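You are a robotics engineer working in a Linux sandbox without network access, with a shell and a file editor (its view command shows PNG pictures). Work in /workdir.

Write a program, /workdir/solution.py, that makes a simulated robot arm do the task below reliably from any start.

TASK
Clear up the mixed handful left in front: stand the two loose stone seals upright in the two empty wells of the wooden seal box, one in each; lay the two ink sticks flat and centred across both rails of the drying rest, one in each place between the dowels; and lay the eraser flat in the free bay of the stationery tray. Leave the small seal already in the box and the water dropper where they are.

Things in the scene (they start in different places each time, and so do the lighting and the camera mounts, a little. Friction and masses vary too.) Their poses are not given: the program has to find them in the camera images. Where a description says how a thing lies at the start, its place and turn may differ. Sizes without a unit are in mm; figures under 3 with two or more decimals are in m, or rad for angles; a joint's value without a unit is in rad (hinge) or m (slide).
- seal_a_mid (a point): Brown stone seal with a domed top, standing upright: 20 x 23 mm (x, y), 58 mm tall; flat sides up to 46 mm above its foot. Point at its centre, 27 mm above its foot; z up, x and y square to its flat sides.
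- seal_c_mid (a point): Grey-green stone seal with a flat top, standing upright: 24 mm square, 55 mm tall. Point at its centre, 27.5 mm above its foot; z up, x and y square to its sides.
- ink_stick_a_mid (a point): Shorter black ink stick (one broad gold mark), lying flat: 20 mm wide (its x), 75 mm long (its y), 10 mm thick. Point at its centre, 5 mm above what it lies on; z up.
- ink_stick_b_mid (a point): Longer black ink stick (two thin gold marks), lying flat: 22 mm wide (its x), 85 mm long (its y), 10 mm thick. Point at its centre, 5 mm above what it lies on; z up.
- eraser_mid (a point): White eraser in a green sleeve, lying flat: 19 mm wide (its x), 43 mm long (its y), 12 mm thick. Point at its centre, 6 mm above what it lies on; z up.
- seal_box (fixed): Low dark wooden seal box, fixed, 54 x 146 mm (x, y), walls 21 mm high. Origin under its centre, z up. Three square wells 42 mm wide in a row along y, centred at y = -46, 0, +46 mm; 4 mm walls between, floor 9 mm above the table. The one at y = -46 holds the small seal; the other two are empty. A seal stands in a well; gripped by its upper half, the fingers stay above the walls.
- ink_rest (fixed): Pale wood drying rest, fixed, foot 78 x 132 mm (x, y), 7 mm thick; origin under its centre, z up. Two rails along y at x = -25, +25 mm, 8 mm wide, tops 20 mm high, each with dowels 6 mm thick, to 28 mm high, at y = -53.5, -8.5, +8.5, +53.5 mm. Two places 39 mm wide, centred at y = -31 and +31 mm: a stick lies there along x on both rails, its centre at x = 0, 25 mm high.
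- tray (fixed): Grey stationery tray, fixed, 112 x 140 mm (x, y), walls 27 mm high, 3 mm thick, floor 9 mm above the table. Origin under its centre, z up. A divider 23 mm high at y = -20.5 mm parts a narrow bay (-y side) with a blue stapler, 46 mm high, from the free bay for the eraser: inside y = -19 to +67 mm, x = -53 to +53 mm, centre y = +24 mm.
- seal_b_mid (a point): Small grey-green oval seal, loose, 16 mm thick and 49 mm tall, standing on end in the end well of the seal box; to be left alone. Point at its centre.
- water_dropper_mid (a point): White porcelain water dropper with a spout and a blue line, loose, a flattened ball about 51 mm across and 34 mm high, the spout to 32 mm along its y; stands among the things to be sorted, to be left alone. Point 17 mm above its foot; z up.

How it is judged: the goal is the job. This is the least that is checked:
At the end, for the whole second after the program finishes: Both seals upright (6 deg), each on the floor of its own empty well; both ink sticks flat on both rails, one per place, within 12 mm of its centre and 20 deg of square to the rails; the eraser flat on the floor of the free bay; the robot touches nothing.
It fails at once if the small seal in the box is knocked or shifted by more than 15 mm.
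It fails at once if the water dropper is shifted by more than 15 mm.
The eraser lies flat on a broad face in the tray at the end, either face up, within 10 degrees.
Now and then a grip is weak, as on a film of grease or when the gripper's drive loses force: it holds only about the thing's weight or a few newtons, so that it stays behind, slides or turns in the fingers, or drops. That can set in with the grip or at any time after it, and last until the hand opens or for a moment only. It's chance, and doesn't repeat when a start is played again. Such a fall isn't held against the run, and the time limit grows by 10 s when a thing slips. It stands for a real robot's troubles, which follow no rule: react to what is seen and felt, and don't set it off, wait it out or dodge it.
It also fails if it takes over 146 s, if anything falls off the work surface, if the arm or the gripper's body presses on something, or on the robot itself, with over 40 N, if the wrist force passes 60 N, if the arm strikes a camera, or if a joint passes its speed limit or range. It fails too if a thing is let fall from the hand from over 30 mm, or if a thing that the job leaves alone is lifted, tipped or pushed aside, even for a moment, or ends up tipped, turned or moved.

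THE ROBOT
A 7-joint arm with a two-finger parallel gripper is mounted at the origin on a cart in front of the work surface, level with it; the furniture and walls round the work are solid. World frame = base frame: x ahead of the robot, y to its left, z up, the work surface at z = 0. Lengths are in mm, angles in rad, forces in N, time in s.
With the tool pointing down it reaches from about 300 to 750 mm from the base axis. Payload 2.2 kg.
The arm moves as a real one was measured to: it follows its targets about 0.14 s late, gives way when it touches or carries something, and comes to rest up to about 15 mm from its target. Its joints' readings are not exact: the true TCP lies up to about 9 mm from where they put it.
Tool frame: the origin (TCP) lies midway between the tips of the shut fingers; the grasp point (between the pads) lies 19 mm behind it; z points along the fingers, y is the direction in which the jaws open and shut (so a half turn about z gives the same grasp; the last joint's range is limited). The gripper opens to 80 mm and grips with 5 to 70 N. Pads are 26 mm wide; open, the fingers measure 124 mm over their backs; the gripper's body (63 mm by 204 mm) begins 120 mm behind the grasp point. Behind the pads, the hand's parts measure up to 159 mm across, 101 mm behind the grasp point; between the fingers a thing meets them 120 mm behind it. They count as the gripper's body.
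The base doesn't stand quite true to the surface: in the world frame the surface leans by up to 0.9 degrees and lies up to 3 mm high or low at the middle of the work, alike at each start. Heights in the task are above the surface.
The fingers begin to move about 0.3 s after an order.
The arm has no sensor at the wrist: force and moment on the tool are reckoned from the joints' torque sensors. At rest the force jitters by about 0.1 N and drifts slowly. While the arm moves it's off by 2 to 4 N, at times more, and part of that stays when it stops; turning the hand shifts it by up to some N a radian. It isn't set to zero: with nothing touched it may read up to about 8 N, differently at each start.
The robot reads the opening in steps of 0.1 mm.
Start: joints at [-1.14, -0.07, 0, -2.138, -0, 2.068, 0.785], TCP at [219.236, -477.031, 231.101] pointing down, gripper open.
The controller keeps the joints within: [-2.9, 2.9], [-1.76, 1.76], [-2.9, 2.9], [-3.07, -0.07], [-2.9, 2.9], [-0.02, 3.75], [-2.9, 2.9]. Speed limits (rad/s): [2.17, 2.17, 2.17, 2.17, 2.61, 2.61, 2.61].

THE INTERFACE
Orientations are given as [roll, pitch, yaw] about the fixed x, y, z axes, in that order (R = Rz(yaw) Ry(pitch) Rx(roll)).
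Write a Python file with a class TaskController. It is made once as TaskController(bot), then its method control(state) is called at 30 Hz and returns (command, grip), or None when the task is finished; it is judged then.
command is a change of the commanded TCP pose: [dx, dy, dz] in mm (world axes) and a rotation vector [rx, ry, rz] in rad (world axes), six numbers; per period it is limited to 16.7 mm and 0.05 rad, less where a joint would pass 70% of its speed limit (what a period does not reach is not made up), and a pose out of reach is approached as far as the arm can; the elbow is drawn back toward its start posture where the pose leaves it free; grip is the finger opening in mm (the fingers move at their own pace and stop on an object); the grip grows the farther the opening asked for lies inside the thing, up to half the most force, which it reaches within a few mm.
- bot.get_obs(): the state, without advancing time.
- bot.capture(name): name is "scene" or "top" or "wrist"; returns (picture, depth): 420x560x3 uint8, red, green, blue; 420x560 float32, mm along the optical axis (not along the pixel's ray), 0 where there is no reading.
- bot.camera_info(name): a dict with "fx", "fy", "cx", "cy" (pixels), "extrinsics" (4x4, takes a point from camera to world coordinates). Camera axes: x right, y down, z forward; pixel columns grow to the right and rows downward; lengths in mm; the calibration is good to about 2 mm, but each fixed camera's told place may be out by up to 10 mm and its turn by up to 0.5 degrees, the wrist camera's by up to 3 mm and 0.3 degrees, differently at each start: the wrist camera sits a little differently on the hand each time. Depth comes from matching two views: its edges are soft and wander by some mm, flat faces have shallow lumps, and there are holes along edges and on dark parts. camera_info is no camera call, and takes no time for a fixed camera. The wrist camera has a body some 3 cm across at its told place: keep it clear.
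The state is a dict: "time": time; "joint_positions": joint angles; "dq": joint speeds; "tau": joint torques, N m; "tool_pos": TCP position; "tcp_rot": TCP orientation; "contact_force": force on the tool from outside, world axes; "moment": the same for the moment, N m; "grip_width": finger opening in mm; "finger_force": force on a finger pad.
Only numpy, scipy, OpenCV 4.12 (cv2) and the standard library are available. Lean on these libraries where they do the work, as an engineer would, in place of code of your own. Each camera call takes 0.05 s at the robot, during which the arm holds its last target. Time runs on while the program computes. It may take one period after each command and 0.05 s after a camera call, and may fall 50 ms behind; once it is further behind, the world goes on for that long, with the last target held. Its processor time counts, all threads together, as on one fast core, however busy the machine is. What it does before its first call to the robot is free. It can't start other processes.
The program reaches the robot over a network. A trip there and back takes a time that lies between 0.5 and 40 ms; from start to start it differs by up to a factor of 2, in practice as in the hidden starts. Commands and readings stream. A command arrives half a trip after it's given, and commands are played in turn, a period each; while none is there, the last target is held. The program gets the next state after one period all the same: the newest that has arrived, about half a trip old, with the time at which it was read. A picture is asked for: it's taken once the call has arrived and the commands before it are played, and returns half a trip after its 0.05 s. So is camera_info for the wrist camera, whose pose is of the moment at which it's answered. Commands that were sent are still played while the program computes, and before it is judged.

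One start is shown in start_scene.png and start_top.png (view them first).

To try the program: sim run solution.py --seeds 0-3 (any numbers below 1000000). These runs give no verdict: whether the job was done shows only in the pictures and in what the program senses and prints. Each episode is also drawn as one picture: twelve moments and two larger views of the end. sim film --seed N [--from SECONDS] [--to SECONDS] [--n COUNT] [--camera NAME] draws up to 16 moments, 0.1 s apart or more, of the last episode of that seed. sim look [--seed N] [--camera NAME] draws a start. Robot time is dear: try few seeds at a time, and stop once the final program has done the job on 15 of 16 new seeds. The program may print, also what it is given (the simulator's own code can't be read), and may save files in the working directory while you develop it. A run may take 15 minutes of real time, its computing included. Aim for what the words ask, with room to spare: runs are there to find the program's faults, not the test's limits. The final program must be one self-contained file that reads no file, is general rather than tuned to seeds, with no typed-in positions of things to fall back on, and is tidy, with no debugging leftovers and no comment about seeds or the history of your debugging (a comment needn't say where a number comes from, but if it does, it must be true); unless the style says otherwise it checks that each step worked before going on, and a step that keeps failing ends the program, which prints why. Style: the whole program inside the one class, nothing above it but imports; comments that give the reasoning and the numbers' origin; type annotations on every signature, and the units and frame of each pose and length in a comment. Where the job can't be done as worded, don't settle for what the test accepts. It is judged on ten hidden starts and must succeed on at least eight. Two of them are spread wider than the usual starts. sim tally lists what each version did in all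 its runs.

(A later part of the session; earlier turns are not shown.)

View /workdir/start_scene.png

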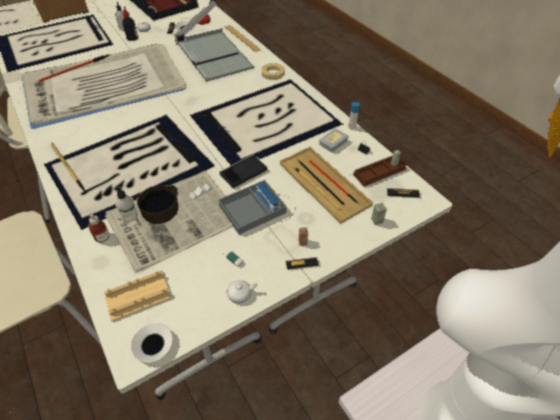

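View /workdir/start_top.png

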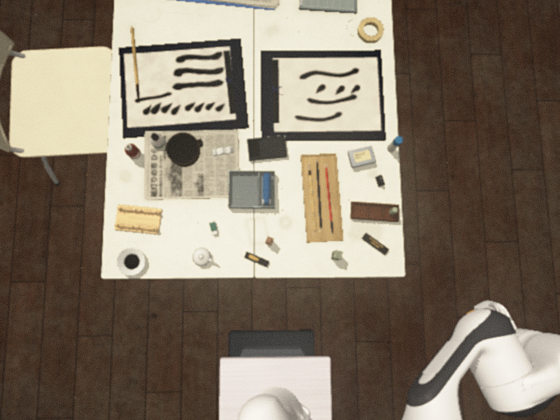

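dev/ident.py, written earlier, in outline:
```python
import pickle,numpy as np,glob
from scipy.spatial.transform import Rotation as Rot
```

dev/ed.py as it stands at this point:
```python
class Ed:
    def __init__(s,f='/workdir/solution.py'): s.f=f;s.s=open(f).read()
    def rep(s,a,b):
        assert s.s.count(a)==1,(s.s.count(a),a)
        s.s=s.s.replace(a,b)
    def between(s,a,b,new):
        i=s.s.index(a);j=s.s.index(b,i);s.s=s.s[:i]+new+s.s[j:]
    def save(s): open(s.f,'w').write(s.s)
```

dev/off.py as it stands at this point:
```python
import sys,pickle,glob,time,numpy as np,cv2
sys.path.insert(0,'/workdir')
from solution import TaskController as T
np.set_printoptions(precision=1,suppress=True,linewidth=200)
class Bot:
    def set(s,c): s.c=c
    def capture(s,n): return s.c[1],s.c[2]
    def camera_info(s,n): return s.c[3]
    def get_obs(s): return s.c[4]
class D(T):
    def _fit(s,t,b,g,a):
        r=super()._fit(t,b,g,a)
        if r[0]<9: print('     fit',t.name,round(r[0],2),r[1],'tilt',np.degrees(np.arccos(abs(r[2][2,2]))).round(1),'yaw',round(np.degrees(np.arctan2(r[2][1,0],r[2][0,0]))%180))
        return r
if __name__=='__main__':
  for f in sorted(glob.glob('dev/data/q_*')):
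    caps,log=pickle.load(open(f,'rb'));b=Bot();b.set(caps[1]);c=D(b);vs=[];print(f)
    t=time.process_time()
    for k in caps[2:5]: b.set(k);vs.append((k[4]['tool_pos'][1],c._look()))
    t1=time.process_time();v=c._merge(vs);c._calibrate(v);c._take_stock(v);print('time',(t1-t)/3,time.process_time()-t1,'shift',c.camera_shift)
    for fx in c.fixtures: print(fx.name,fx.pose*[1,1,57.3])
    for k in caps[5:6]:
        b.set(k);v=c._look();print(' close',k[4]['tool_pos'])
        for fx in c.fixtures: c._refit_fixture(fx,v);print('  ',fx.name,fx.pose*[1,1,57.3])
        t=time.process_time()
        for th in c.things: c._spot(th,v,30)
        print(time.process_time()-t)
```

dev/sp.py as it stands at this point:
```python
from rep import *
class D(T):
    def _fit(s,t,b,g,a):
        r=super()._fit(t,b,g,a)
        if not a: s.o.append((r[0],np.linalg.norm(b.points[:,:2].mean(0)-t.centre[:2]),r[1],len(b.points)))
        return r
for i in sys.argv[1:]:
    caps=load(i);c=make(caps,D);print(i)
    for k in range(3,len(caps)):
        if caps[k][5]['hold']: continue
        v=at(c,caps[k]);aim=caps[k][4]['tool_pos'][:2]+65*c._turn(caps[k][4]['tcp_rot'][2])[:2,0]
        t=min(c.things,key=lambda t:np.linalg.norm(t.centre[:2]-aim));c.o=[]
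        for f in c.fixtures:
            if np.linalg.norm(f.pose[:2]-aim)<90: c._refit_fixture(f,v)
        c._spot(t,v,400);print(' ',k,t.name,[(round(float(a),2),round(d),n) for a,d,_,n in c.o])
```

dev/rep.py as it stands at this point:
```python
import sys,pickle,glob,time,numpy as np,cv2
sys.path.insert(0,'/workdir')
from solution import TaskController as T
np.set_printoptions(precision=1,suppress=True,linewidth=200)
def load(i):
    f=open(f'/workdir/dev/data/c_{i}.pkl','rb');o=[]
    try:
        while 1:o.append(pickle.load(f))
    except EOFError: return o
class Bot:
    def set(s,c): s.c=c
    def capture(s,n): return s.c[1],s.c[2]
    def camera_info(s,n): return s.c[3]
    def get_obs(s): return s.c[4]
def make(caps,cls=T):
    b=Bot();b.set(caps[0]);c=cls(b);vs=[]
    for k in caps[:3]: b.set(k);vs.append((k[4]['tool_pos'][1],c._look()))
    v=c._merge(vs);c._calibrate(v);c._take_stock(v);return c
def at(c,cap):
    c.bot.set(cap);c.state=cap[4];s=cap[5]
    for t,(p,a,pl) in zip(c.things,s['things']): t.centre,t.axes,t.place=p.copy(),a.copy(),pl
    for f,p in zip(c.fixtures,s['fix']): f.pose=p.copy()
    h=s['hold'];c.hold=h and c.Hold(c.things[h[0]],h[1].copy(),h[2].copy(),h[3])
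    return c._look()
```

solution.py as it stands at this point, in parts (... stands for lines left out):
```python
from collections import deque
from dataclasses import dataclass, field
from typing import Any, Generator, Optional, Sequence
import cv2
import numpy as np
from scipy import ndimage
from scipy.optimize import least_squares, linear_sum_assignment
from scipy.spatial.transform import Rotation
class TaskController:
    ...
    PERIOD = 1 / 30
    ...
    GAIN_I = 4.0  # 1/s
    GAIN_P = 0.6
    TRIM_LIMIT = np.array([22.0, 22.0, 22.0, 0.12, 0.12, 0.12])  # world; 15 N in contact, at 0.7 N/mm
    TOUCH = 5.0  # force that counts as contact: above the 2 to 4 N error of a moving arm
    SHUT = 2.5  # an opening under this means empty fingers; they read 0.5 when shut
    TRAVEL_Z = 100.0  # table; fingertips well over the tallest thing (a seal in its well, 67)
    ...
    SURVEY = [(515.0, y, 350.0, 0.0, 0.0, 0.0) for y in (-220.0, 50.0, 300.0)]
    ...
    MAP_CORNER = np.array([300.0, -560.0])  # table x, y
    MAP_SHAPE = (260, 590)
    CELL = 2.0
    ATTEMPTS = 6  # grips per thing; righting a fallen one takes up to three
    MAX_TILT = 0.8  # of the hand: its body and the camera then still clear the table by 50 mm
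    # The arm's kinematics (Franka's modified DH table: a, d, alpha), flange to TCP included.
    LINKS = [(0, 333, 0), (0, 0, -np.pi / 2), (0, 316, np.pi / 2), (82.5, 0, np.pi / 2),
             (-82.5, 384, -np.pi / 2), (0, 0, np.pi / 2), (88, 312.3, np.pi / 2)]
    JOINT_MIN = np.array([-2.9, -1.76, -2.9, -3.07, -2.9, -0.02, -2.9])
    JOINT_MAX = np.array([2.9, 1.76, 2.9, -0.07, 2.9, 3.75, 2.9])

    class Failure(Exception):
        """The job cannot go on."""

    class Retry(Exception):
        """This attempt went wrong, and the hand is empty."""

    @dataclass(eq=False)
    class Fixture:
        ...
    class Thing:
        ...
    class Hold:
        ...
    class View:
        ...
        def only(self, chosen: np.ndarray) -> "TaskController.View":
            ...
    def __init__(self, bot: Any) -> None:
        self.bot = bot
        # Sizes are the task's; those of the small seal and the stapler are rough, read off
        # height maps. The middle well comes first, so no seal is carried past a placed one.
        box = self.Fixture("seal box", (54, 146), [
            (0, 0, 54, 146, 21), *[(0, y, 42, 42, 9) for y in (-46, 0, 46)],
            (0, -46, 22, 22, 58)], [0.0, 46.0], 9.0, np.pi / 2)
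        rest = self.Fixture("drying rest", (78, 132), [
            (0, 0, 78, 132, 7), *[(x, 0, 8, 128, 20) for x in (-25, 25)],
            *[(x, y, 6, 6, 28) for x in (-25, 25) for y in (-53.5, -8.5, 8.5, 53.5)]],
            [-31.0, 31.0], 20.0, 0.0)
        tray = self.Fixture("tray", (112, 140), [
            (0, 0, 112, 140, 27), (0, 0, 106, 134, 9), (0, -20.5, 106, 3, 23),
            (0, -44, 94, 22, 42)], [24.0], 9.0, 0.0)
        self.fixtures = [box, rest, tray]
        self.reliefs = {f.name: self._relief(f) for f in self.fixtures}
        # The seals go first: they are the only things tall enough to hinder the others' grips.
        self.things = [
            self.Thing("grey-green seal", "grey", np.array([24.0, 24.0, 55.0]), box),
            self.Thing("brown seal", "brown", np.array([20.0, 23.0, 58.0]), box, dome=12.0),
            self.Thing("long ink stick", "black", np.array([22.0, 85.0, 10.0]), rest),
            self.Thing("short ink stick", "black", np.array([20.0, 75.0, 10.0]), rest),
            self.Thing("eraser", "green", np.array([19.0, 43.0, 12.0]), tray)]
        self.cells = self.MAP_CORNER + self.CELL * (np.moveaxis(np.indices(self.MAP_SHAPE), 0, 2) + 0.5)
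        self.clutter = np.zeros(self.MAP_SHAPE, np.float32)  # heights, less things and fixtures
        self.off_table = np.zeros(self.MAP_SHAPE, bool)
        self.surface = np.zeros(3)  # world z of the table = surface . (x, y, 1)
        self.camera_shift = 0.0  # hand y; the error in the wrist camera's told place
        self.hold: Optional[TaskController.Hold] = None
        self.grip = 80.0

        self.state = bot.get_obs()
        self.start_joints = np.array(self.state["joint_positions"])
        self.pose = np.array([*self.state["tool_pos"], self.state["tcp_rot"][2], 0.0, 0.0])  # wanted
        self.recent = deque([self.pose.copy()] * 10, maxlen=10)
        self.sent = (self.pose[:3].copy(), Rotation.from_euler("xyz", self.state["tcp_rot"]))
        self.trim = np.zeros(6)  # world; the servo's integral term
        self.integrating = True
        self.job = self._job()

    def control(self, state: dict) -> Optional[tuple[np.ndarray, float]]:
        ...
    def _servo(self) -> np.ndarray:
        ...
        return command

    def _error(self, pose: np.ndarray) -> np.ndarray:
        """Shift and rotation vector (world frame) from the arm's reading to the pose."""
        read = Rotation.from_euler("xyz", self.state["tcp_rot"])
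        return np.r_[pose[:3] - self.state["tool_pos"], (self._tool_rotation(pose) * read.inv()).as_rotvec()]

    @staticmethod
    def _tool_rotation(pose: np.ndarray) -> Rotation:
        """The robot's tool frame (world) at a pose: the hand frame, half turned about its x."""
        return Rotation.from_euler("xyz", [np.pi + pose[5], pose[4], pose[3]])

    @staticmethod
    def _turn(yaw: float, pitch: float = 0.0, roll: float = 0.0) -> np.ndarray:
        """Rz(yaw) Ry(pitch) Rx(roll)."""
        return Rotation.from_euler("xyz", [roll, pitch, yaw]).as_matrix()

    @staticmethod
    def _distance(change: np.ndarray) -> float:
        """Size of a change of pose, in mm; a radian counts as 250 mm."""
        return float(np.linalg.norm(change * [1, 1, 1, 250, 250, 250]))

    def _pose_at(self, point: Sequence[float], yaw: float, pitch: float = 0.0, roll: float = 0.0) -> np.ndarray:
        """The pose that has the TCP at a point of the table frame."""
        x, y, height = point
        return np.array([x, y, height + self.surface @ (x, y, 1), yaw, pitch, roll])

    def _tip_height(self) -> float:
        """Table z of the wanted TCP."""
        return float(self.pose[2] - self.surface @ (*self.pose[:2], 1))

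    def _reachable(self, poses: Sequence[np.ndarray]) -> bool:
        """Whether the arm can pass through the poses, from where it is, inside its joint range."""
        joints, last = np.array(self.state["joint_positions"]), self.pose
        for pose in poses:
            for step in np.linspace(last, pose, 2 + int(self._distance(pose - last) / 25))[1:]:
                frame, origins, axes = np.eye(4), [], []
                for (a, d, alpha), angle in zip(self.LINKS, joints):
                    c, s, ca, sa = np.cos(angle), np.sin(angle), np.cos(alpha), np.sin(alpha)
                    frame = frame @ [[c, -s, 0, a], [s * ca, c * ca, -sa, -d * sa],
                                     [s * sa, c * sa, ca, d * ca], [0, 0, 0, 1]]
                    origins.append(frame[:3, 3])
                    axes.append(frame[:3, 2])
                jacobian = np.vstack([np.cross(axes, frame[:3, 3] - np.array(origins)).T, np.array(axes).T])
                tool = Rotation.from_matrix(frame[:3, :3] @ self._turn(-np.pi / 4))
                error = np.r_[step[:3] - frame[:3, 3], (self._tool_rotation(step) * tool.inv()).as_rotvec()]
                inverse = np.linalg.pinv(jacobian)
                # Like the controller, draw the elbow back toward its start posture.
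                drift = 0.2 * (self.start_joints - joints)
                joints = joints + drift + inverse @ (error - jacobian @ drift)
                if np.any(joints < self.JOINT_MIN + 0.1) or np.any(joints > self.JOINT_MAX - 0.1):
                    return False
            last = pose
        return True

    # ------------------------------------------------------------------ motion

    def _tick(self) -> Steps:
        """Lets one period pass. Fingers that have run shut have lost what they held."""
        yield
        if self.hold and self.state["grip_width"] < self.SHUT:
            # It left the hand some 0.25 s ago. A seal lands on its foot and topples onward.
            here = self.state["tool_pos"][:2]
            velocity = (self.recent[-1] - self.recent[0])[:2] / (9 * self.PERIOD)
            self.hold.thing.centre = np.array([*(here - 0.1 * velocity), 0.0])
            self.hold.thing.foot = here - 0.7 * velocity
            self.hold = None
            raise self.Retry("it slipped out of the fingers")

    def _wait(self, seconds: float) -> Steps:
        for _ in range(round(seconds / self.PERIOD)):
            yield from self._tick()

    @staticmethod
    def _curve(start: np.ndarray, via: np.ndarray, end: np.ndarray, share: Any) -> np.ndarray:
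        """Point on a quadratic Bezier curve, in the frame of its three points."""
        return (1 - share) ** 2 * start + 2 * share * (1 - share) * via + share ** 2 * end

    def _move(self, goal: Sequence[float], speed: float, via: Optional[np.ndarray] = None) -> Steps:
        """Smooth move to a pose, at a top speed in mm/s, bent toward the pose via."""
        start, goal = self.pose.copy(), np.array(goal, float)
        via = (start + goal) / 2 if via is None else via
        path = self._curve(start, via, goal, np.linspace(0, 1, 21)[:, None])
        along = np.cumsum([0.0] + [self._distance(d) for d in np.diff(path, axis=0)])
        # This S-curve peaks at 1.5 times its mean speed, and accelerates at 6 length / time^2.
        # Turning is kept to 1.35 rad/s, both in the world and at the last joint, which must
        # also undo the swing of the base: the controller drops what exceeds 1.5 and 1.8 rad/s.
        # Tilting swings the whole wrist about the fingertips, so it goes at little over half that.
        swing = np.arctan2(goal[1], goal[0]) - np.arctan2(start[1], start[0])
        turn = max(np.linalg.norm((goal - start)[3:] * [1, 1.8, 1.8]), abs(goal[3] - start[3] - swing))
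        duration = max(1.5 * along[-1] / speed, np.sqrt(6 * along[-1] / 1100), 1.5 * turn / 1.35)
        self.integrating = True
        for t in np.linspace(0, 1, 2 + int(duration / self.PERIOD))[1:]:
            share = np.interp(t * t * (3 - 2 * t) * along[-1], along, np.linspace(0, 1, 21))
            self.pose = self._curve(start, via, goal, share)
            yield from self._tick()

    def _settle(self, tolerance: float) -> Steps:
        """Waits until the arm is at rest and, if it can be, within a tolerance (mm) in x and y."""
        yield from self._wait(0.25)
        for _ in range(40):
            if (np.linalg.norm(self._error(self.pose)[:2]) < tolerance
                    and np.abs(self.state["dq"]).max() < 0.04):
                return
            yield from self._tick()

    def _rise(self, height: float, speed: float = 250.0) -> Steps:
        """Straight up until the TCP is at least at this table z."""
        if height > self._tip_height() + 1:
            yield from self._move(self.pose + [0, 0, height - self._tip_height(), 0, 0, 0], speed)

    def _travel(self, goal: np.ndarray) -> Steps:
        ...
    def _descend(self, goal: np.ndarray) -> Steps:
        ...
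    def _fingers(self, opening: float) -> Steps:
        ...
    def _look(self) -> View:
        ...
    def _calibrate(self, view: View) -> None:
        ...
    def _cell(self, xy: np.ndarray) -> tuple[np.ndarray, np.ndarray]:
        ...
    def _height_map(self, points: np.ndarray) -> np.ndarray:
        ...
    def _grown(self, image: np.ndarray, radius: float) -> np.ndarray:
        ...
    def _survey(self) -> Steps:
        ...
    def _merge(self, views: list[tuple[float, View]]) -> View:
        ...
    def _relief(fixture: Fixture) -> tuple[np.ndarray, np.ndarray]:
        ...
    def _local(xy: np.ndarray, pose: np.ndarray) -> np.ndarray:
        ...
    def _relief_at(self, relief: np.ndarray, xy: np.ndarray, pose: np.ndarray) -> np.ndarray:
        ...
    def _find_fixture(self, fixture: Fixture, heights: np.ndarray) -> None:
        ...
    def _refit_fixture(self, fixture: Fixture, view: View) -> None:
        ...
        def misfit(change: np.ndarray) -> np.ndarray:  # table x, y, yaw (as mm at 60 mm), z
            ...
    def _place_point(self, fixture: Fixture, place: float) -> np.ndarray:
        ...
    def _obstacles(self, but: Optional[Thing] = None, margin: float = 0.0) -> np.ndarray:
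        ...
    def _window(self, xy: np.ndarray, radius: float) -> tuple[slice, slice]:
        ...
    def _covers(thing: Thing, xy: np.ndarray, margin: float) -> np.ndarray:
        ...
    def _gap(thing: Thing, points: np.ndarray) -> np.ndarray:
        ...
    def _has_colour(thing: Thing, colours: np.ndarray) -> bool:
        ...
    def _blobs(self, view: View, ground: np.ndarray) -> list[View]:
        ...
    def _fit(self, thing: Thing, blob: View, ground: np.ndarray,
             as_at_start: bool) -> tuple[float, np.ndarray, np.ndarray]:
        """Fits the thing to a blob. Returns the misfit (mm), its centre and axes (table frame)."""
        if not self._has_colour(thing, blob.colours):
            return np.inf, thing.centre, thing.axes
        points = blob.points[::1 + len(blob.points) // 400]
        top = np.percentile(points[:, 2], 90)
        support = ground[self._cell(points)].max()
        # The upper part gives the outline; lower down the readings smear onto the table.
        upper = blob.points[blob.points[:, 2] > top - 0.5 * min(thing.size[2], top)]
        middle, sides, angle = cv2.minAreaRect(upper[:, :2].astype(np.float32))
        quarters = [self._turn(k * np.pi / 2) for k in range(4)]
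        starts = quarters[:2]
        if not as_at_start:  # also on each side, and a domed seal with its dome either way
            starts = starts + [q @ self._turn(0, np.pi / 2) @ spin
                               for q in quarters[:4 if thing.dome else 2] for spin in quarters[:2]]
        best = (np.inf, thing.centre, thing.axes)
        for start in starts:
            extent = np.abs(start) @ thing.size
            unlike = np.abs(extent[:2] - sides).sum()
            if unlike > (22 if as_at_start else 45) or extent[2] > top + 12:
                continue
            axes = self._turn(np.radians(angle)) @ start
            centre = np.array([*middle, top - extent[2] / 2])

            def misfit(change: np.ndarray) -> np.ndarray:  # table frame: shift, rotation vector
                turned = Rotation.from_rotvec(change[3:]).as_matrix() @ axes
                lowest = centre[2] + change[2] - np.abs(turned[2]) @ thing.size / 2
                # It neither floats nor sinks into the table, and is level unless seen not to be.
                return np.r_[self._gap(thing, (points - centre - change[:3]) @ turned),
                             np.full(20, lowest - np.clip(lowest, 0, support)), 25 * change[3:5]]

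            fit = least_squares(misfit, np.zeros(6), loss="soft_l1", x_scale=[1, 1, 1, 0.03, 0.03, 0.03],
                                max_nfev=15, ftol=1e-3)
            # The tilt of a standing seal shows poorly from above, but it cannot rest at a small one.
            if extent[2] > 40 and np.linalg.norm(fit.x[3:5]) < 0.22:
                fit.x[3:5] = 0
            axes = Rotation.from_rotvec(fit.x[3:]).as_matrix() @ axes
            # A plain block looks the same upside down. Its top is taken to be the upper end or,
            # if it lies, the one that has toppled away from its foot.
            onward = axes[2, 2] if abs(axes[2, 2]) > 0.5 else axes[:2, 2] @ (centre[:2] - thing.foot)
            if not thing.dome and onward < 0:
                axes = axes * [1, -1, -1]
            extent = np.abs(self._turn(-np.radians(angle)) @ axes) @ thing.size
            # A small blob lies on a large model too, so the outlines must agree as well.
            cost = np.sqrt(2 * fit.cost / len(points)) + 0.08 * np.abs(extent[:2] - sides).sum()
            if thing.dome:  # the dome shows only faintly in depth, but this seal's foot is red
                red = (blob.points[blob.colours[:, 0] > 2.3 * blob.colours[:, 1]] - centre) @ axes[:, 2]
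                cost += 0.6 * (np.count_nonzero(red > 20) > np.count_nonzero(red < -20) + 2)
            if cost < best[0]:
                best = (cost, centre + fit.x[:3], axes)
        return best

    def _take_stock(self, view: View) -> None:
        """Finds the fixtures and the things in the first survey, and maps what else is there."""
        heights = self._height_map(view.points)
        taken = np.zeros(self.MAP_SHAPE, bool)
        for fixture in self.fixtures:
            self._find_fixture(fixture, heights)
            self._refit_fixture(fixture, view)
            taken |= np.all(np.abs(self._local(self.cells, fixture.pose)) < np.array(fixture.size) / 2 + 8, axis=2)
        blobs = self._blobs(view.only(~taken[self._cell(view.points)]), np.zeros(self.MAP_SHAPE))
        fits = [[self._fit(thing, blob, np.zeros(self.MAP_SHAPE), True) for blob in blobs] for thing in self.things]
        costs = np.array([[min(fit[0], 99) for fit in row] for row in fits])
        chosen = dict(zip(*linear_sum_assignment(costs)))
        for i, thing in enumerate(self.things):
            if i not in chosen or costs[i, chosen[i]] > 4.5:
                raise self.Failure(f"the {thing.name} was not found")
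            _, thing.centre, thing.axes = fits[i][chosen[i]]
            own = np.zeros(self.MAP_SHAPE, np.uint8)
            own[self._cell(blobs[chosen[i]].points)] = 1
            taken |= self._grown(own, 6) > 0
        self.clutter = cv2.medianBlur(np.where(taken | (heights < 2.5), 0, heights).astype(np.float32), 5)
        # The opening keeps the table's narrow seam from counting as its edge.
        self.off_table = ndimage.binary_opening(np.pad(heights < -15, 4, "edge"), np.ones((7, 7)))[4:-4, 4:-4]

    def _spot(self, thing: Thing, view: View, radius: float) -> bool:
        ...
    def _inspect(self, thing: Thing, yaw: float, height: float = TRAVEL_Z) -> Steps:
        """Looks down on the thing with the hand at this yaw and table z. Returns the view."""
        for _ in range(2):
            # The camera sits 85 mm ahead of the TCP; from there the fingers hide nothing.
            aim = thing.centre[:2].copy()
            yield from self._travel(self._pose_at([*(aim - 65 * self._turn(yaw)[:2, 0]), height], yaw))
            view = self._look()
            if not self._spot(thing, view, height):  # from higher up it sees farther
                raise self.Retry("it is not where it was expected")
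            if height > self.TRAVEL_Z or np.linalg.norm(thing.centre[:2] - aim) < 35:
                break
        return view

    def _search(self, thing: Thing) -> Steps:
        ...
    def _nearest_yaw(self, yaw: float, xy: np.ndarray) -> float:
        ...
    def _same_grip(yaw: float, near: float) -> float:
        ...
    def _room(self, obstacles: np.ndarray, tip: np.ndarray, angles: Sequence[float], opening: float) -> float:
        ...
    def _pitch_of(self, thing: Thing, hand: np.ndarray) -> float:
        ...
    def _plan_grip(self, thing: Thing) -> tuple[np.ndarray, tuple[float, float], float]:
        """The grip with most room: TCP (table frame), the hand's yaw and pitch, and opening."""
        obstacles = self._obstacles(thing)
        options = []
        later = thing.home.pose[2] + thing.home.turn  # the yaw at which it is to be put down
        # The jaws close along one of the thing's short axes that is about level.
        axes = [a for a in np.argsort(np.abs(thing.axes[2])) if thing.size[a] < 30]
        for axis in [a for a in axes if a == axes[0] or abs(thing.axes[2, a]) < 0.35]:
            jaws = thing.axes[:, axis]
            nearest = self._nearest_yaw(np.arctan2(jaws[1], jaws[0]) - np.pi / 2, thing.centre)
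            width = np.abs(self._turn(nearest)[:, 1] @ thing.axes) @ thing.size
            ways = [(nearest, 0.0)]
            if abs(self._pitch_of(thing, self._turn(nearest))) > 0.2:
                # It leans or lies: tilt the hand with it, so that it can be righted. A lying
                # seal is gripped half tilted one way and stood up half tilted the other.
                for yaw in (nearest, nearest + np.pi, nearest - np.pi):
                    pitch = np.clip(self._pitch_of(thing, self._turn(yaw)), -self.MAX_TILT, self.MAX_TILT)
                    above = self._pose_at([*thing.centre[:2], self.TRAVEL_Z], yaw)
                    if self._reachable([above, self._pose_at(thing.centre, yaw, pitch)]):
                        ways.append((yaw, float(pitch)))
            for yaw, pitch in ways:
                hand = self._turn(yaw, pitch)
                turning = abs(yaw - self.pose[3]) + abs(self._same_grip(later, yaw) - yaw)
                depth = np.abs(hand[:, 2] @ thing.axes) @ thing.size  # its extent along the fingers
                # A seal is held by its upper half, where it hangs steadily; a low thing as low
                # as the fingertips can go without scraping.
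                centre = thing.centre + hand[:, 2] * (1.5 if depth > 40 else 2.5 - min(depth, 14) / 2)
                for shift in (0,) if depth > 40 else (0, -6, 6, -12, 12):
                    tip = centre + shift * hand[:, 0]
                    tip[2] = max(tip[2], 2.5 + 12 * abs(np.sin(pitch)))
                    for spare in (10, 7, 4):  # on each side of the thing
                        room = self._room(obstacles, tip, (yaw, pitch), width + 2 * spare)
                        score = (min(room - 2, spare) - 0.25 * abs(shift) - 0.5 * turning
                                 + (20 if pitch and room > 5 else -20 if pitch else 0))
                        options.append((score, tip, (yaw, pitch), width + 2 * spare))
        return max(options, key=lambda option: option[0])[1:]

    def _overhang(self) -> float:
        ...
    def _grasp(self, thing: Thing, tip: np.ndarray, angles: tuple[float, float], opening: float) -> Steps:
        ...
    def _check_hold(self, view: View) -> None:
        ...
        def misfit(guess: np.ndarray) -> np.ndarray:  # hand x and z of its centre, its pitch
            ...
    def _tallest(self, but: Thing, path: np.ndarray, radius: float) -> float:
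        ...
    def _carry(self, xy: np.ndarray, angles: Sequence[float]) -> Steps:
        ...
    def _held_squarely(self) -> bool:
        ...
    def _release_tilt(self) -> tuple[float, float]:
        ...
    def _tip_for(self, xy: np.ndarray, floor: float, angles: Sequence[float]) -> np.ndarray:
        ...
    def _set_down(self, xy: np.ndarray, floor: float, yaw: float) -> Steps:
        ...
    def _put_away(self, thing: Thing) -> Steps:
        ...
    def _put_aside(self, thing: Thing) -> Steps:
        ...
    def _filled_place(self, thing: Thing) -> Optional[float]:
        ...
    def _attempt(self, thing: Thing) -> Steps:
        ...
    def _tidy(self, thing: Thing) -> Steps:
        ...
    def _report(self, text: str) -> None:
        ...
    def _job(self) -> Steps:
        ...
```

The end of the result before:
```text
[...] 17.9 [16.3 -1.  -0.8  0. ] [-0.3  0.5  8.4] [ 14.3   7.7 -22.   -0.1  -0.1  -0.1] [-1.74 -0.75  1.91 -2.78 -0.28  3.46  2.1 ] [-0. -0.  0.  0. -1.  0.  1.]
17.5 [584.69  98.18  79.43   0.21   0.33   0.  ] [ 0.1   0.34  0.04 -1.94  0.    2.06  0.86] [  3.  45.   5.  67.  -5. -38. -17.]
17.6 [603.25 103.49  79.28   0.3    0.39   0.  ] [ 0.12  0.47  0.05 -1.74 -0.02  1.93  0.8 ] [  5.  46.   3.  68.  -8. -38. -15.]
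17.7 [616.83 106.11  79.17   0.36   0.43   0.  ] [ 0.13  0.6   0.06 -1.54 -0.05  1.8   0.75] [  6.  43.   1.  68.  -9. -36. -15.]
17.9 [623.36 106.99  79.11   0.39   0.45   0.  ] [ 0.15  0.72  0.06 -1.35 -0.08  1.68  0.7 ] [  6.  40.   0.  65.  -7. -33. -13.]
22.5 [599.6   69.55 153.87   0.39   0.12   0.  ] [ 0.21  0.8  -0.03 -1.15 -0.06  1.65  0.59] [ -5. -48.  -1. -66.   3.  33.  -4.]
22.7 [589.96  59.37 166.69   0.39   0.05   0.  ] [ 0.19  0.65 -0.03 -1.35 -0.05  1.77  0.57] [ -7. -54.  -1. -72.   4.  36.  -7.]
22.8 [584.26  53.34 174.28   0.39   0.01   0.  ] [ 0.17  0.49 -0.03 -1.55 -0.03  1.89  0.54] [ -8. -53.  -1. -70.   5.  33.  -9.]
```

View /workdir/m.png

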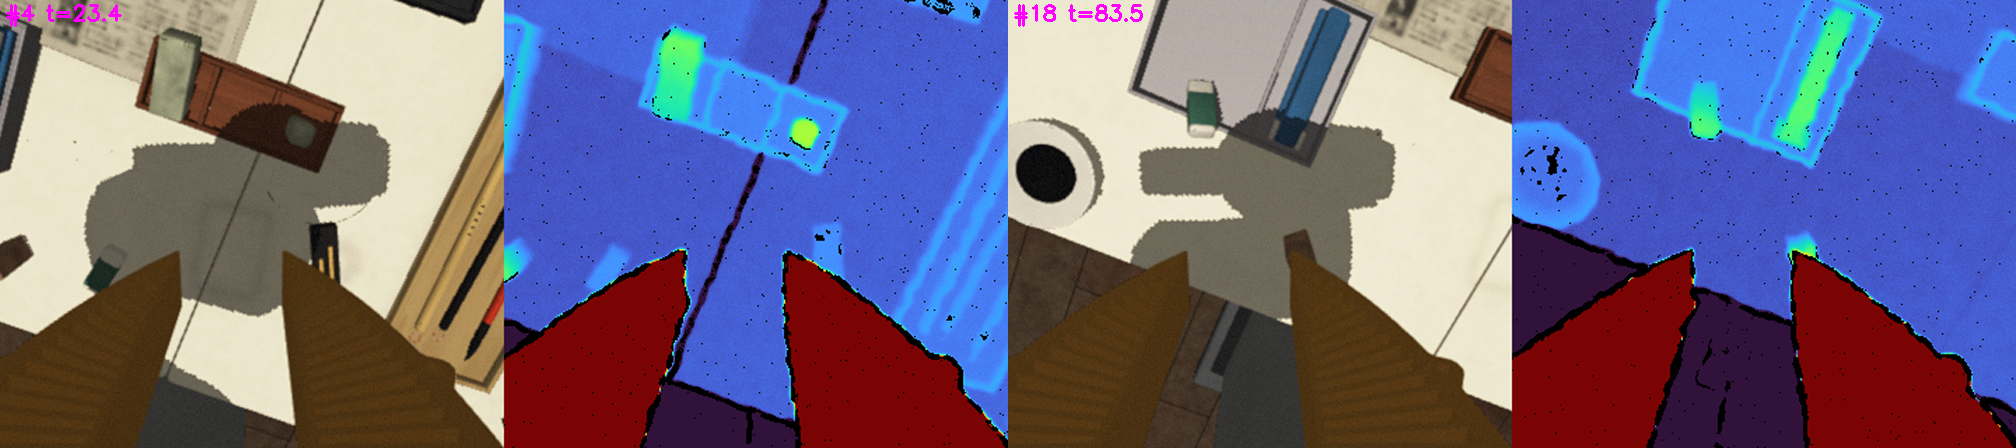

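```bash
cd /workdir; cat > dev/bl.py <<'E'
from rep import *
import solution
src=open('solution.py').read().replace("            if cost < best[0]:","            if not as_at_start: print('   ',round(cost,2),round(np.sqrt(2*fit.cost/len(points)),2),(axes[:,2]).round(1),centre+fit.x[:3],np.round(sides))\n            if cost < best[0]:")
exec(src,solution.__dict__)
class D(solution.TaskController):
    def _fit(s,t,b,g,a):
        if not a: s.o.append(b);print(' blob',len(b.points),b.points.mean(0),s._has_colour(t,b.colours))
        return super()._fit(t,b,g,a)
out=[]
for a in sys.argv[1:]:
    i,k,ti=a.split(':');caps=load(i);c=make(caps,D);v=at(c,caps[int(k)]);t=c.things[int(ti)];c.o=[];print(a);c0=t.centre.copy()
    print(c._spot(t,v,170),t.centre)
    im=np.zeros((600,1200,3),np.uint8);px=lambda p:(300-(p[:,1]-c0[1])*3,300-(p[:,0]-c0[0])*3)
    u,w=px(v.points);m=(u>=0)&(u<598)&(w>=0)&(w<598);u,w=u[m].astype(int),w[m].astype(int)
    hc=cv2.applyColorMap(np.clip(v.points[m,2]*4+10,0,255).astype(np.uint8),cv2.COLORMAP_TURBO)[:,0]
    for du in(0,1,2):
        for dw in (0,1,2): im[w+dw,u+du]=np.clip(v.colours[m][:,::-1]*230,0,255);im[w+dw,u+du+600]=hc
    for b in c.o:
        for x,y in zip(*px(b.points)): cv2.circle(im,(int(x)+600,int(y)),0,(255,0,255),-1)
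    import itertools
    q=np.array(list(itertools.product((-.5,.5),repeat=3)))*t.size@t.axes.T+t.centre;x,y=px(q)
    for i in range(8):
        for j in (1,2,4):
            if not i&j: cv2.line(im,(int(x[i]),int(y[i])),(int(x[i|j]),int(y[i|j])),(0,0,255))
    out.append(cv2.resize(im,None,fx=.75,fy=.75))
if len(out)%2: out.append(out[0]*0)
cv2.imwrite('m.png',np.vstack([np.hstack(out[i:i+2]) for i in range(0,len(out),2)]))
E
python3 dev/bl.py 9165:18:4 9165:5:0
python3 - <<'E'
import sys;sys.path.insert(0,'/workdir/dev')
from ident import *
for r,z in((345,100),(370,100),(390,100),(400,2),(420,2),(345,170)):
    q=np.array([0,0,0,-2.4,0,2.4,.785])
    for i in range(30):
        p,R,J,_=fk(q);q=q+np.linalg.pinv(J)@np.r_[np.array([r,0,z])-p,(Rot.from_euler('x',np.pi)*Rot.from_matrix(R).inv()).as_rotvec()]
    print(r,z,q)
E
```

View /workdir/m.png

```text
9165:18:4
 blob 844 [529.9 319.2  33. ] True
    5.23 1.97 [0.4 0.6 0.7] [530.6 322.1  28.3] [17. 19.]
    4.42 1.93 [0.7 0.1 0.7] [531.7 320.5  28.5] [17. 19.]
    4.75 1.97 [ 0.7 -0.1  0.7] [531.9 319.4  28.2] [17. 19.]
    4.58 1.94 [ 0.7 -0.   0.7] [532.  319.8  28.2] [17. 19.]
    4.27 1.76 [-0.3  0.9  0.2] [529.4 320.2  26.3] [17. 19.]
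    4.26 1.78 [-0.3  0.9  0.2] [529.4 320.2  26.3] [17. 19.]
False [547.  291.6   0. ]
9165:5:0
 blob 2669 [644.1 130.   38.9] True
    6.47 3.3 [0. 0. 1.] [644.9 131.2  17.5] [59. 29.]
    6.47 3.3 [0. 0. 1.] [644.9 131.2  17.5] [59. 29.]
    1.24 0.89 [1.  0.1 0.3] [641.3 130.4  29. ] [59. 29.]
    1.24 0.89 [1.  0.1 0.3] [641.3 130.4  29. ] [59. 29.]
True [641.3 130.4  29. ]
345 100 [ 0.     -0.4134 -0.     -2.8636 -0.      2.4502  0.7854]
370 100 [ 0.     -0.3284 -0.     -2.7891 -0.      2.4606  0.7854]
390 100 [ 0.     -0.265  -0.     -2.7285 -0.      2.4634  0.7854]
400 2 [ 0.      0.0524 -0.     -2.7274  0.      2.7798  0.7854]
420 2 [ 0.      0.095  -0.     -2.664   0.      2.759   0.7854]
345 170 [ 0.     -0.5702 -0.     -2.7757 -0.      2.2054  0.7854]
```

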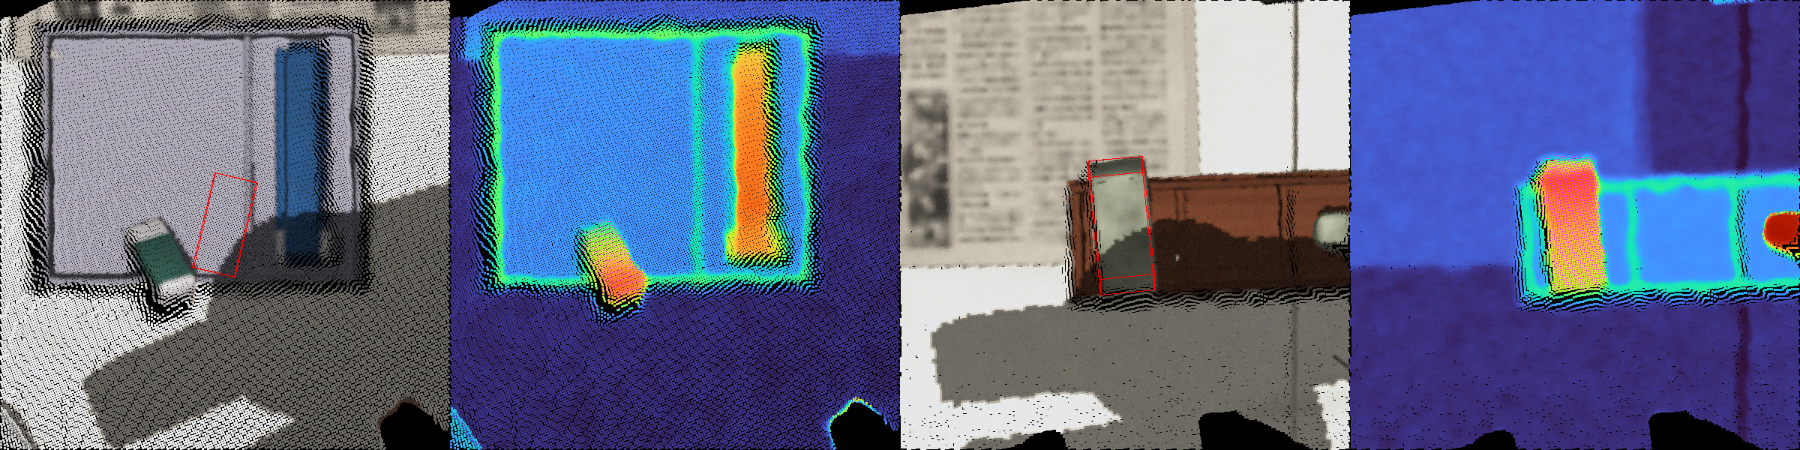

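```bash
cd /workdir; PYTHONPATH=dev python3 - <<'E'
from ed import Ed
e=Ed()
e.between("    def _reachable(","    # ------------------------------------------------------------------ motion",'''    def _joint_path(self, poses: np.ndarray) -> np.ndarray:
        """The joint angles with which the arm will pass through closely spaced poses."""
        joints, path = np.array(self.state["joint_positions"]), []
        for pose in [poses[0], *poses]:  # the first one twice, as the arm may still lag behind it
            frame, origins, axes = np.eye(4), [], []
            for (a, d, alpha), angle in zip(self.LINKS, joints):
                c, s, ca, sa = np.cos(angle), np.sin(angle), np.cos(alpha), np.sin(alpha)
                frame = frame @ [[c, -s, 0, a], [s * ca, c * ca, -sa, -d * sa],
                                 [s * sa, c * sa, ca, d * ca], [0, 0, 0, 1]]
                origins.append(frame[:3, 3])
                axes.append(frame[:3, 2])
            jacobian = np.vstack([np.cross(axes, frame[:3, 3] - np.array(origins)).T, np.array(axes).T])
            tool = Rotation.from_matrix(frame[:3, :3] @ self._turn(-np.pi / 4))
            error = np.r_[pose[:3] - frame[:3, 3], (self._tool_rotation(pose) * tool.inv()).as_rotvec()]
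            # Like the controller, draw the elbow back toward its start posture.
            drift = 0.05 * (self.start_joints - joints)
            joints = joints + drift + np.linalg.pinv(jacobian) @ (error - jacobian @ drift)
            path.append(joints)
        return np.array(path[1:])

    def _reachable(self, poses: Sequence[np.ndarray]) -> bool:
        """Whether the arm can go from where it is through the poses, well inside its joint range."""
        path = self._joint_path(np.vstack([np.linspace(a, b, 2 + int(self._distance(b - a) / 25))
                                           for a, b in zip([self.pose, *poses], poses)]))
        # Within 0.25 rad of a limit the controller swings the elbow round to get away from it.
        return bool(np.all((path > self.JOINT_MIN + 0.28) & (path < self.JOINT_MAX - 0.28)))

''')
e.rep("    class Failure(","    JOINT_SPEED = np.array([2.17, 2.17, 2.17, 2.17, 2.61, 2.61, 2.61])\n\n    class Failure(")
e.rep("3.75, 2.9])\n\n","3.75, 2.9])\n")
e.between("        along = np.cumsum([0.0]","        self.integrating = True\n        for t in",'''        steps = np.diff(path, axis=0)
        # Least time for each stretch. The controller drops what exceeds 1.5 rad/s at the tool or
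        # 70 % of a joint's speed limit, so both are kept some way below that.
        along = np.cumsum([0.0, *np.max([
            np.linalg.norm(steps[:, :3], axis=1) / speed + 1e-6, np.linalg.norm(steps[:, 3:], axis=1) / 1.35,
            np.max(np.abs(np.diff(self._joint_path(path), axis=0)) / (0.56 * self.JOINT_SPEED), axis=1)], axis=0)])
        # This S-curve peaks at 1.5 times its mean speed, and accelerates at 6 length / time^2.
        duration = max(1.5 * along[-1], np.sqrt(6 * sum(map(self._distance, steps)) / 1100))
''')
e.between('        """Waits until the arm is at rest','    def _rise(','''        """Waits, in the air, until the arm is at rest and if possible within a tolerance (mm)."""
        yield from self._wait(0.25)
        for _ in range(40):
            error = self._error(self.pose)[:3] / [1, 1, 3]  # height matters least here
            if np.linalg.norm(error) < tolerance and np.abs(self.state["dq"]).max() < 0.04:
                break
            yield from self._tick()
        # What the trim has had to make up in free air is no pressure on anything: it is booked
        # as sent, so that the trim's limit counts from here.
        self.sent = (self.sent[0] - self.trim[:3], Rotation.from_rotvec(-self.trim[3:]) * self.sent[1])
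        self.trim = np.zeros(6)

''')
e.rep("""            yield from self._travel(self._pose_at([*(aim - 65 * self._turn(yaw)[:2, 0]), height], yaw))
""","""            tcp = aim - 65 * self._turn(yaw)[:2, 0]
            tcp *= max(1.0, 385 / np.linalg.norm(tcp))  # any nearer, the elbow nears its limit
            yield from self._travel(self._pose_at([*tcp, height], yaw))
""")
e.between("    def _fit(","    def _take_stock(",'''    @staticmethod
    def _top_face(points: np.ndarray) -> np.ndarray:
        """A frame (in table axes) whose z is normal to the blob's largest upward face (RANSAC)."""
        a, b, c = points[np.random.default_rng(0).integers(len(points), size=(3, 150))]
        normals = np.cross(b - a, c - a)
        normals *= np.sign(normals[:, 2:]) / (np.linalg.norm(normals, axis=1, keepdims=True) + 1e-9)
        votes = np.sum(np.abs(normals @ points.T - np.sum(normals * a, axis=1, keepdims=True)) < 1, axis=1)
        normal = normals[np.argmax(votes * (normals[:, 2] > 0.4))]
        return Rotation.align_vectors(normal, [0, 0, 1])[0].as_matrix()

    def _first_guesses(self, thing: Thing, blob: View, as_at_start: bool) -> list[tuple[np.ndarray, np.ndarray, float]]:
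        """Ways the thing might lie in a blob: centre and axes (table frame), and outline misfit."""
        quarters = [self._turn(k * np.pi / 2) for k in range(4)]
        frames, ways = [np.eye(3)], quarters[:2]
        if not as_at_start:  # also leaning, on each side, and with a dome at either end
            leaning = self._top_face(blob.points[::4])
            frames += [leaning] if leaning[2, 2] < 0.98 else []
            ways = ways + [q @ self._turn(0, np.pi / 2) @ spin
                           for q in quarters[:4 if thing.dome else 2] for spin in quarters[:2]]
        guesses = []
        for frame in frames:
            points = blob.points @ frame
            top = np.percentile(points[:, 2], 90)
            for way in ways:
                extent = np.abs(way) @ thing.size
                # The upper part gives the outline; lower down the readings smear onto the table.
                upper = points[points[:, 2] > top - extent[2] / 2]
                middle, sides, angle = cv2.minAreaRect(upper[:, :2].astype(np.float32))
                unlike = float(np.abs(extent[:2] - sides).sum())
                centre = frame @ [*middle, top - extent[2] / 2]
                axes = frame @ self._turn(np.radians(angle)) @ way
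                if unlike < 32 and centre[2] - np.abs(axes[2]) @ thing.size / 2 > -12:
                    guesses.append((centre, axes, unlike))
        return guesses

    def _fit(self, thing: Thing, blob: View, ground: np.ndarray,
             as_at_start: bool) -> tuple[float, np.ndarray, np.ndarray]:
        """Fits the thing to a blob. Returns the misfit (mm), its centre and axes (table frame)."""
        best = (np.inf, thing.centre, thing.axes)
        if not self._has_colour(thing, blob.colours):
            return best
        points = blob.points[::1 + len(blob.points) // 400]
        support = ground[self._cell(points)].max()
        for start, start_axes, unlike in self._first_guesses(thing, blob, as_at_start):

            def misfit(change: np.ndarray) -> np.ndarray:  # table frame: shift, rotation vector
                turned = Rotation.from_rotvec(change[3:]).as_matrix() @ start_axes
                lowest = start[2] + change[2] - np.abs(turned[2]) @ thing.size / 2
                # It neither floats nor sinks into the table, and tilts only if seen to.
                return np.r_[self._gap(thing, (points - start - change[:3]) @ turned),
                             np.full(20, lowest - np.clip(lowest, 0, support)), 25 * change[3:5]]

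            fit = least_squares(misfit, np.zeros(6), loss="soft_l1", x_scale=[1, 1, 1, 0.03, 0.03, 0.03],
                                max_nfev=15, ftol=1e-3)
            centre, axes = start + fit.x[:3], Rotation.from_rotvec(fit.x[3:]).as_matrix() @ start_axes
            # A small blob lies on a large model too, so the outlines must agree as well.
            cost = np.sqrt(2 * fit.cost / len(points)) + 0.06 * unlike
            if thing.dome:  # the dome shows only faintly in depth, but this seal's foot is red
                red = (blob.points[blob.colours[:, 0] > 2.3 * blob.colours[:, 1]] - centre) @ axes[:, 2]
                cost += 0.6 * (np.count_nonzero(red > 20) > np.count_nonzero(red < -20) + 2)
            # A plain block looks the same upside down. Its top is taken to be the upper end or,
            # if it lies, the one that has toppled away from its foot.
            elif (axes[2, 2] if abs(axes[2, 2]) > 0.5 else axes[:2, 2] @ (centre[:2] - thing.foot)) < 0:
                axes = axes * [1, -1, -1]
            # The tilt of a standing seal shows poorly from above, but it cannot rest at a small one.
            if thing.size[2] > 40 and axes[2, 2] > np.cos(0.22):
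                axes = self._turn(np.arctan2(axes[1, 0], axes[0, 0]))
            if cost < best[0]:
                best = (cost, centre, axes)
        return best

''')
e.rep("""                    pitch = np.clip(self._pitch_of(thing, self._turn(yaw)), -self.MAX_TILT, self.MAX_TILT)
                    above = self._pose_at([*thing.centre[:2], self.TRAVEL_Z], yaw)
                    if self._reachable([above, self._pose_at(thing.centre, yaw, pitch)]):
                        ways.append((yaw, float(pitch)))
""","""                    lean = self._pitch_of(thing, self._turn(yaw))
                    most = float(np.clip(lean, -self.MAX_TILT, self.MAX_TILT))
                    least = float(np.clip(lean - most, -self.MAX_TILT, self.MAX_TILT))
                    above = self._pose_at([*thing.centre[:2], self.TRAVEL_Z], yaw)
                    ways += [(yaw, pitch) for pitch in {most, least} - {0.0}
                             if self._reachable([above, self._pose_at(thing.centre, yaw, pitch)])]
""")
e.rep("costs[i, chosen[i]] > 4.5","costs[i, chosen[i]] > 3.5")
e.save()
E
sed -i "s/centre+fit.x\[:3\],np.round(sides)/centre,round(unlike)/" dev/bl.py
python3 dev/bl.py 9165:18:4 9165:5:0;  python3 dev/off.py | grep -e fit -e time | cut -c1-40 | paste - - - -; python3 dev/sp.py 3278 33817 | cut -c1-130
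```

```text
9165:18:4
 blob 844 [529.9 319.2  33. ] True
    3.52 1.97 [0.4 0.6 0.7] [530.6 322.1  28.2] 26
    3.48 1.93 [0.7 0.1 0.7] [531.8 320.3  28.4] 26
    3.69 1.98 [0.4 0.6 0.7] [530.6 322.1  28.1] 29
    3.48 1.76 [-0.3  0.9  0.2] [529.4 320.3  26.3] 29
    3.49 1.78 [-0.3  0.9  0.2] [529.4 320.2  26.3] 29
    2.03 1.89 [0.7 0.  0.7] [531.9 319.8  28.4] 2
    2.32 1.72 [-0.3  0.9  0.2] [529.4 320.4  26.3] 10
True [531.9 319.8  28.4]
9165:5:0
 blob 2669 [644.1 130.   38.9] True
    1.21 0.89 [1.  0.1 0.3] [641.3 130.5  29. ] 5
    1.21 0.89 [1.  0.1 0.3] [641.3 130.5  29. ] 5
    1.1 0.87 [1.  0.1 0.3] [641.3 130.3  29. ] 4
    1.1 0.87 [1.  0.1 0.3] [641.3 130.3  29. ] 4
True [641.3 130.3  29. ]
     fit grey-green seal 1.94 [495.8 290	     fit brown seal 2.23 [498.1 -55.2  2	     fit long ink stick 1.28 [439.8 179.	     fit long ink stick 1.13 [440.5 -57.
     fit long ink stick 3.86 [732.4 253.	     fit short ink stick 1.34 [441.2 179	     fit short ink stick 2.11 [440.8 -57	     fit short ink stick 3.53 [732.5 257
     fit eraser 0.92 [ 414.9 -185.3    6	time 0.11924092999999998 0.76446514 shif	     fit grey-green seal 2.94 [494.3 293	     fit brown seal 3.43 [496.7 -49.9  2
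     fit long ink stick 0.85 [441.3 -54.	     fit grey-green seal 2.2 [491.4 193.	     fit brown seal 1.42 [539.   46.3  2	     fit long ink stick 1.51 [424.4 102.
     fit long ink stick 0.88 [495.2 -32.	     fit long ink stick 3.38 [734.1 257.	     fit short ink stick 0.91 [429.3  99	     fit short ink stick 1.77 [495.5 -32
     fit short ink stick 3.92 [735.4 263	     fit eraser 0.97 [ 426.  -165.5    6	time 0.09098768000000002 0.71599068 shif	     fit brown seal 2.18 [539.6  49.5  2
     fit long ink stick 0.93 [494.9 -27.	     fit short ink stick 1.73 [423.1 107	     fit grey-green seal 2.44 [484.3 298	     fit brown seal 1.87 [521.9 123.8  2
     fit long ink stick 0.91 [ 436.4 -18	     fit long ink stick 1.36 [528.6 -53.	     fit long ink stick 3.43 [733.9 257.	     fit short ink stick 1.51 [ 436.3 -1
     fit short ink stick 0.9 [533.2 -49.	     fit short ink stick 3.41 [734.1 260	     fit eraser 0.94 [470.2  49.6   6.3]	time 0.09377525666666653 0.7342378099999
     fit grey-green seal 2.74 [481.9 300	     fit brown seal 1.76 [523.  126.4  2	     fit eraser 0.84 [472.6  55.1   6.5]	     fit grey-green seal 1.58 [599.1 -37
     fit brown seal 1.35 [515.1 168.2  2	     fit long ink stick 1.01 [ 436.3 -29	     fit long ink stick 1.63 [426.  221.	     fit long ink stick 3.6 [732.6 258.3
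     fit short ink stick 1.63 [ 438.9 -2	     fit short ink stick 1.12 [426.9 227	     fit short ink stick 3.58 [731.9 264	     fit eraser 1.08 [503.8 -56.2   6.4]
time 0.08016676 0.72598552 shift 1.71682	     fit grey-green seal 1.63 [598.6 -32	     fit brown seal 1.53 [512.9 171.6  2	     fit short ink stick 0.64 [422.7 228
     fit eraser 0.77 [504.4 -52.6   6.5]	     fit grey-green seal 1.94 [516.5 260	     fit brown seal 1.83 [458.5  41.   2	     fit long ink stick 1.16 [466.3 166.
     fit long ink stick 1.68 [ 446.8 -10	     fit long ink stick 3.82 [735.7 253.	     fit short ink stick 2.1 [467.4 166.	     fit short ink stick 1.11 [447.  -97
     fit short ink stick 3.26 [735.6 257	     fit eraser 1.01 [ 532.1 -297.3    6	time 0.0814047433333333 0.77215227000000	     fit long ink stick 0.98 [463.5 170.
     fit grey-green seal 2.25 [478.3  24	     fit brown seal 1.77 [459.1 208.1  2	     fit long ink stick 1.41 [ 439.  -28	     fit long ink stick 0.82 [536.  -38.
     fit long ink stick 3.47 [734.  259.	     fit short ink stick 0.84 [ 442.8 -2	     fit short ink stick 1.6 [537.7 -37.	     fit short ink stick 3.72 [734.9 262
     fit eraser 0.89 [471.9 133.    6.2]	time 0.15455586999999996 0.7256895859999	     fit grey-green seal 3.67 [479.9  29	     fit brown seal 1.73 [452.8 211.1  3
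     fit long ink stick 0.82 [538.4 -34.			
3278
  3 grey-green seal [(1.5, 3, 1472)]
  6 grey-green seal [(1.16, 2, 1524), (inf, 188, 243)]
  7 brown seal [(1.02, 5, 988)]
  10 brown seal [(0.96, 1, 1066), (inf, 184, 345)]
  11 long ink stick [(0.56, 7, 2740), (inf, 225, 1361)]
  14 long ink stick [(1.12, 4, 3348)]
  15 short ink stick [(0.55, 4, 2057)]
  18 short ink stick [(0.77, 3, 2620)]
  19 short ink stick [(1.45, 188, 2593)]
  20 eraser [(0.65, 4, 1141)]
  23 eraser [(0.63, 2, 1254), (inf, 162, 2850)]
33817
  3 grey-green seal [(1.37, 4, 1379)]
  6 grey-green seal [(1.18, 1, 1434), (inf, 231, 1321)]
  7 brown seal [(1.02, 5, 897)]
  10 brown seal [(0.93, 1, 985), (2.62, 152, 2917), (inf, 354, 2198), (inf, 259, 1397), (inf, 319, 416)]
  11 long ink stick [(0.53, 4, 2663)]
  14 long ink stick [(1.0, 4, 3284), (inf, 171, 4246), (inf, 116, 868)]
  15 short ink stick [(0.63, 6, 2084), (inf, 193, 2214), (inf, 284, 379)]
  18 short ink stick [(0.96, 3, 2562), (inf, 163, 446)]
  19 eraser [(0.75, 5, 1137), (inf, 322, 2319)]
  22 eraser [(0.71, 1, 1198)]
/workdir/dev/off.py:13: RuntimeWarning: invalid value encountered in arccos
  if r[0]<9: print('     fit',t.name,round(r[0],2),r[1],'tilt',np.degrees(np.arccos(abs(r[2][2,2]))).round(1),'yaw',round(np.degrees(np.arctan2(r[2][1,0],r[2][0,0]))%180))
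```

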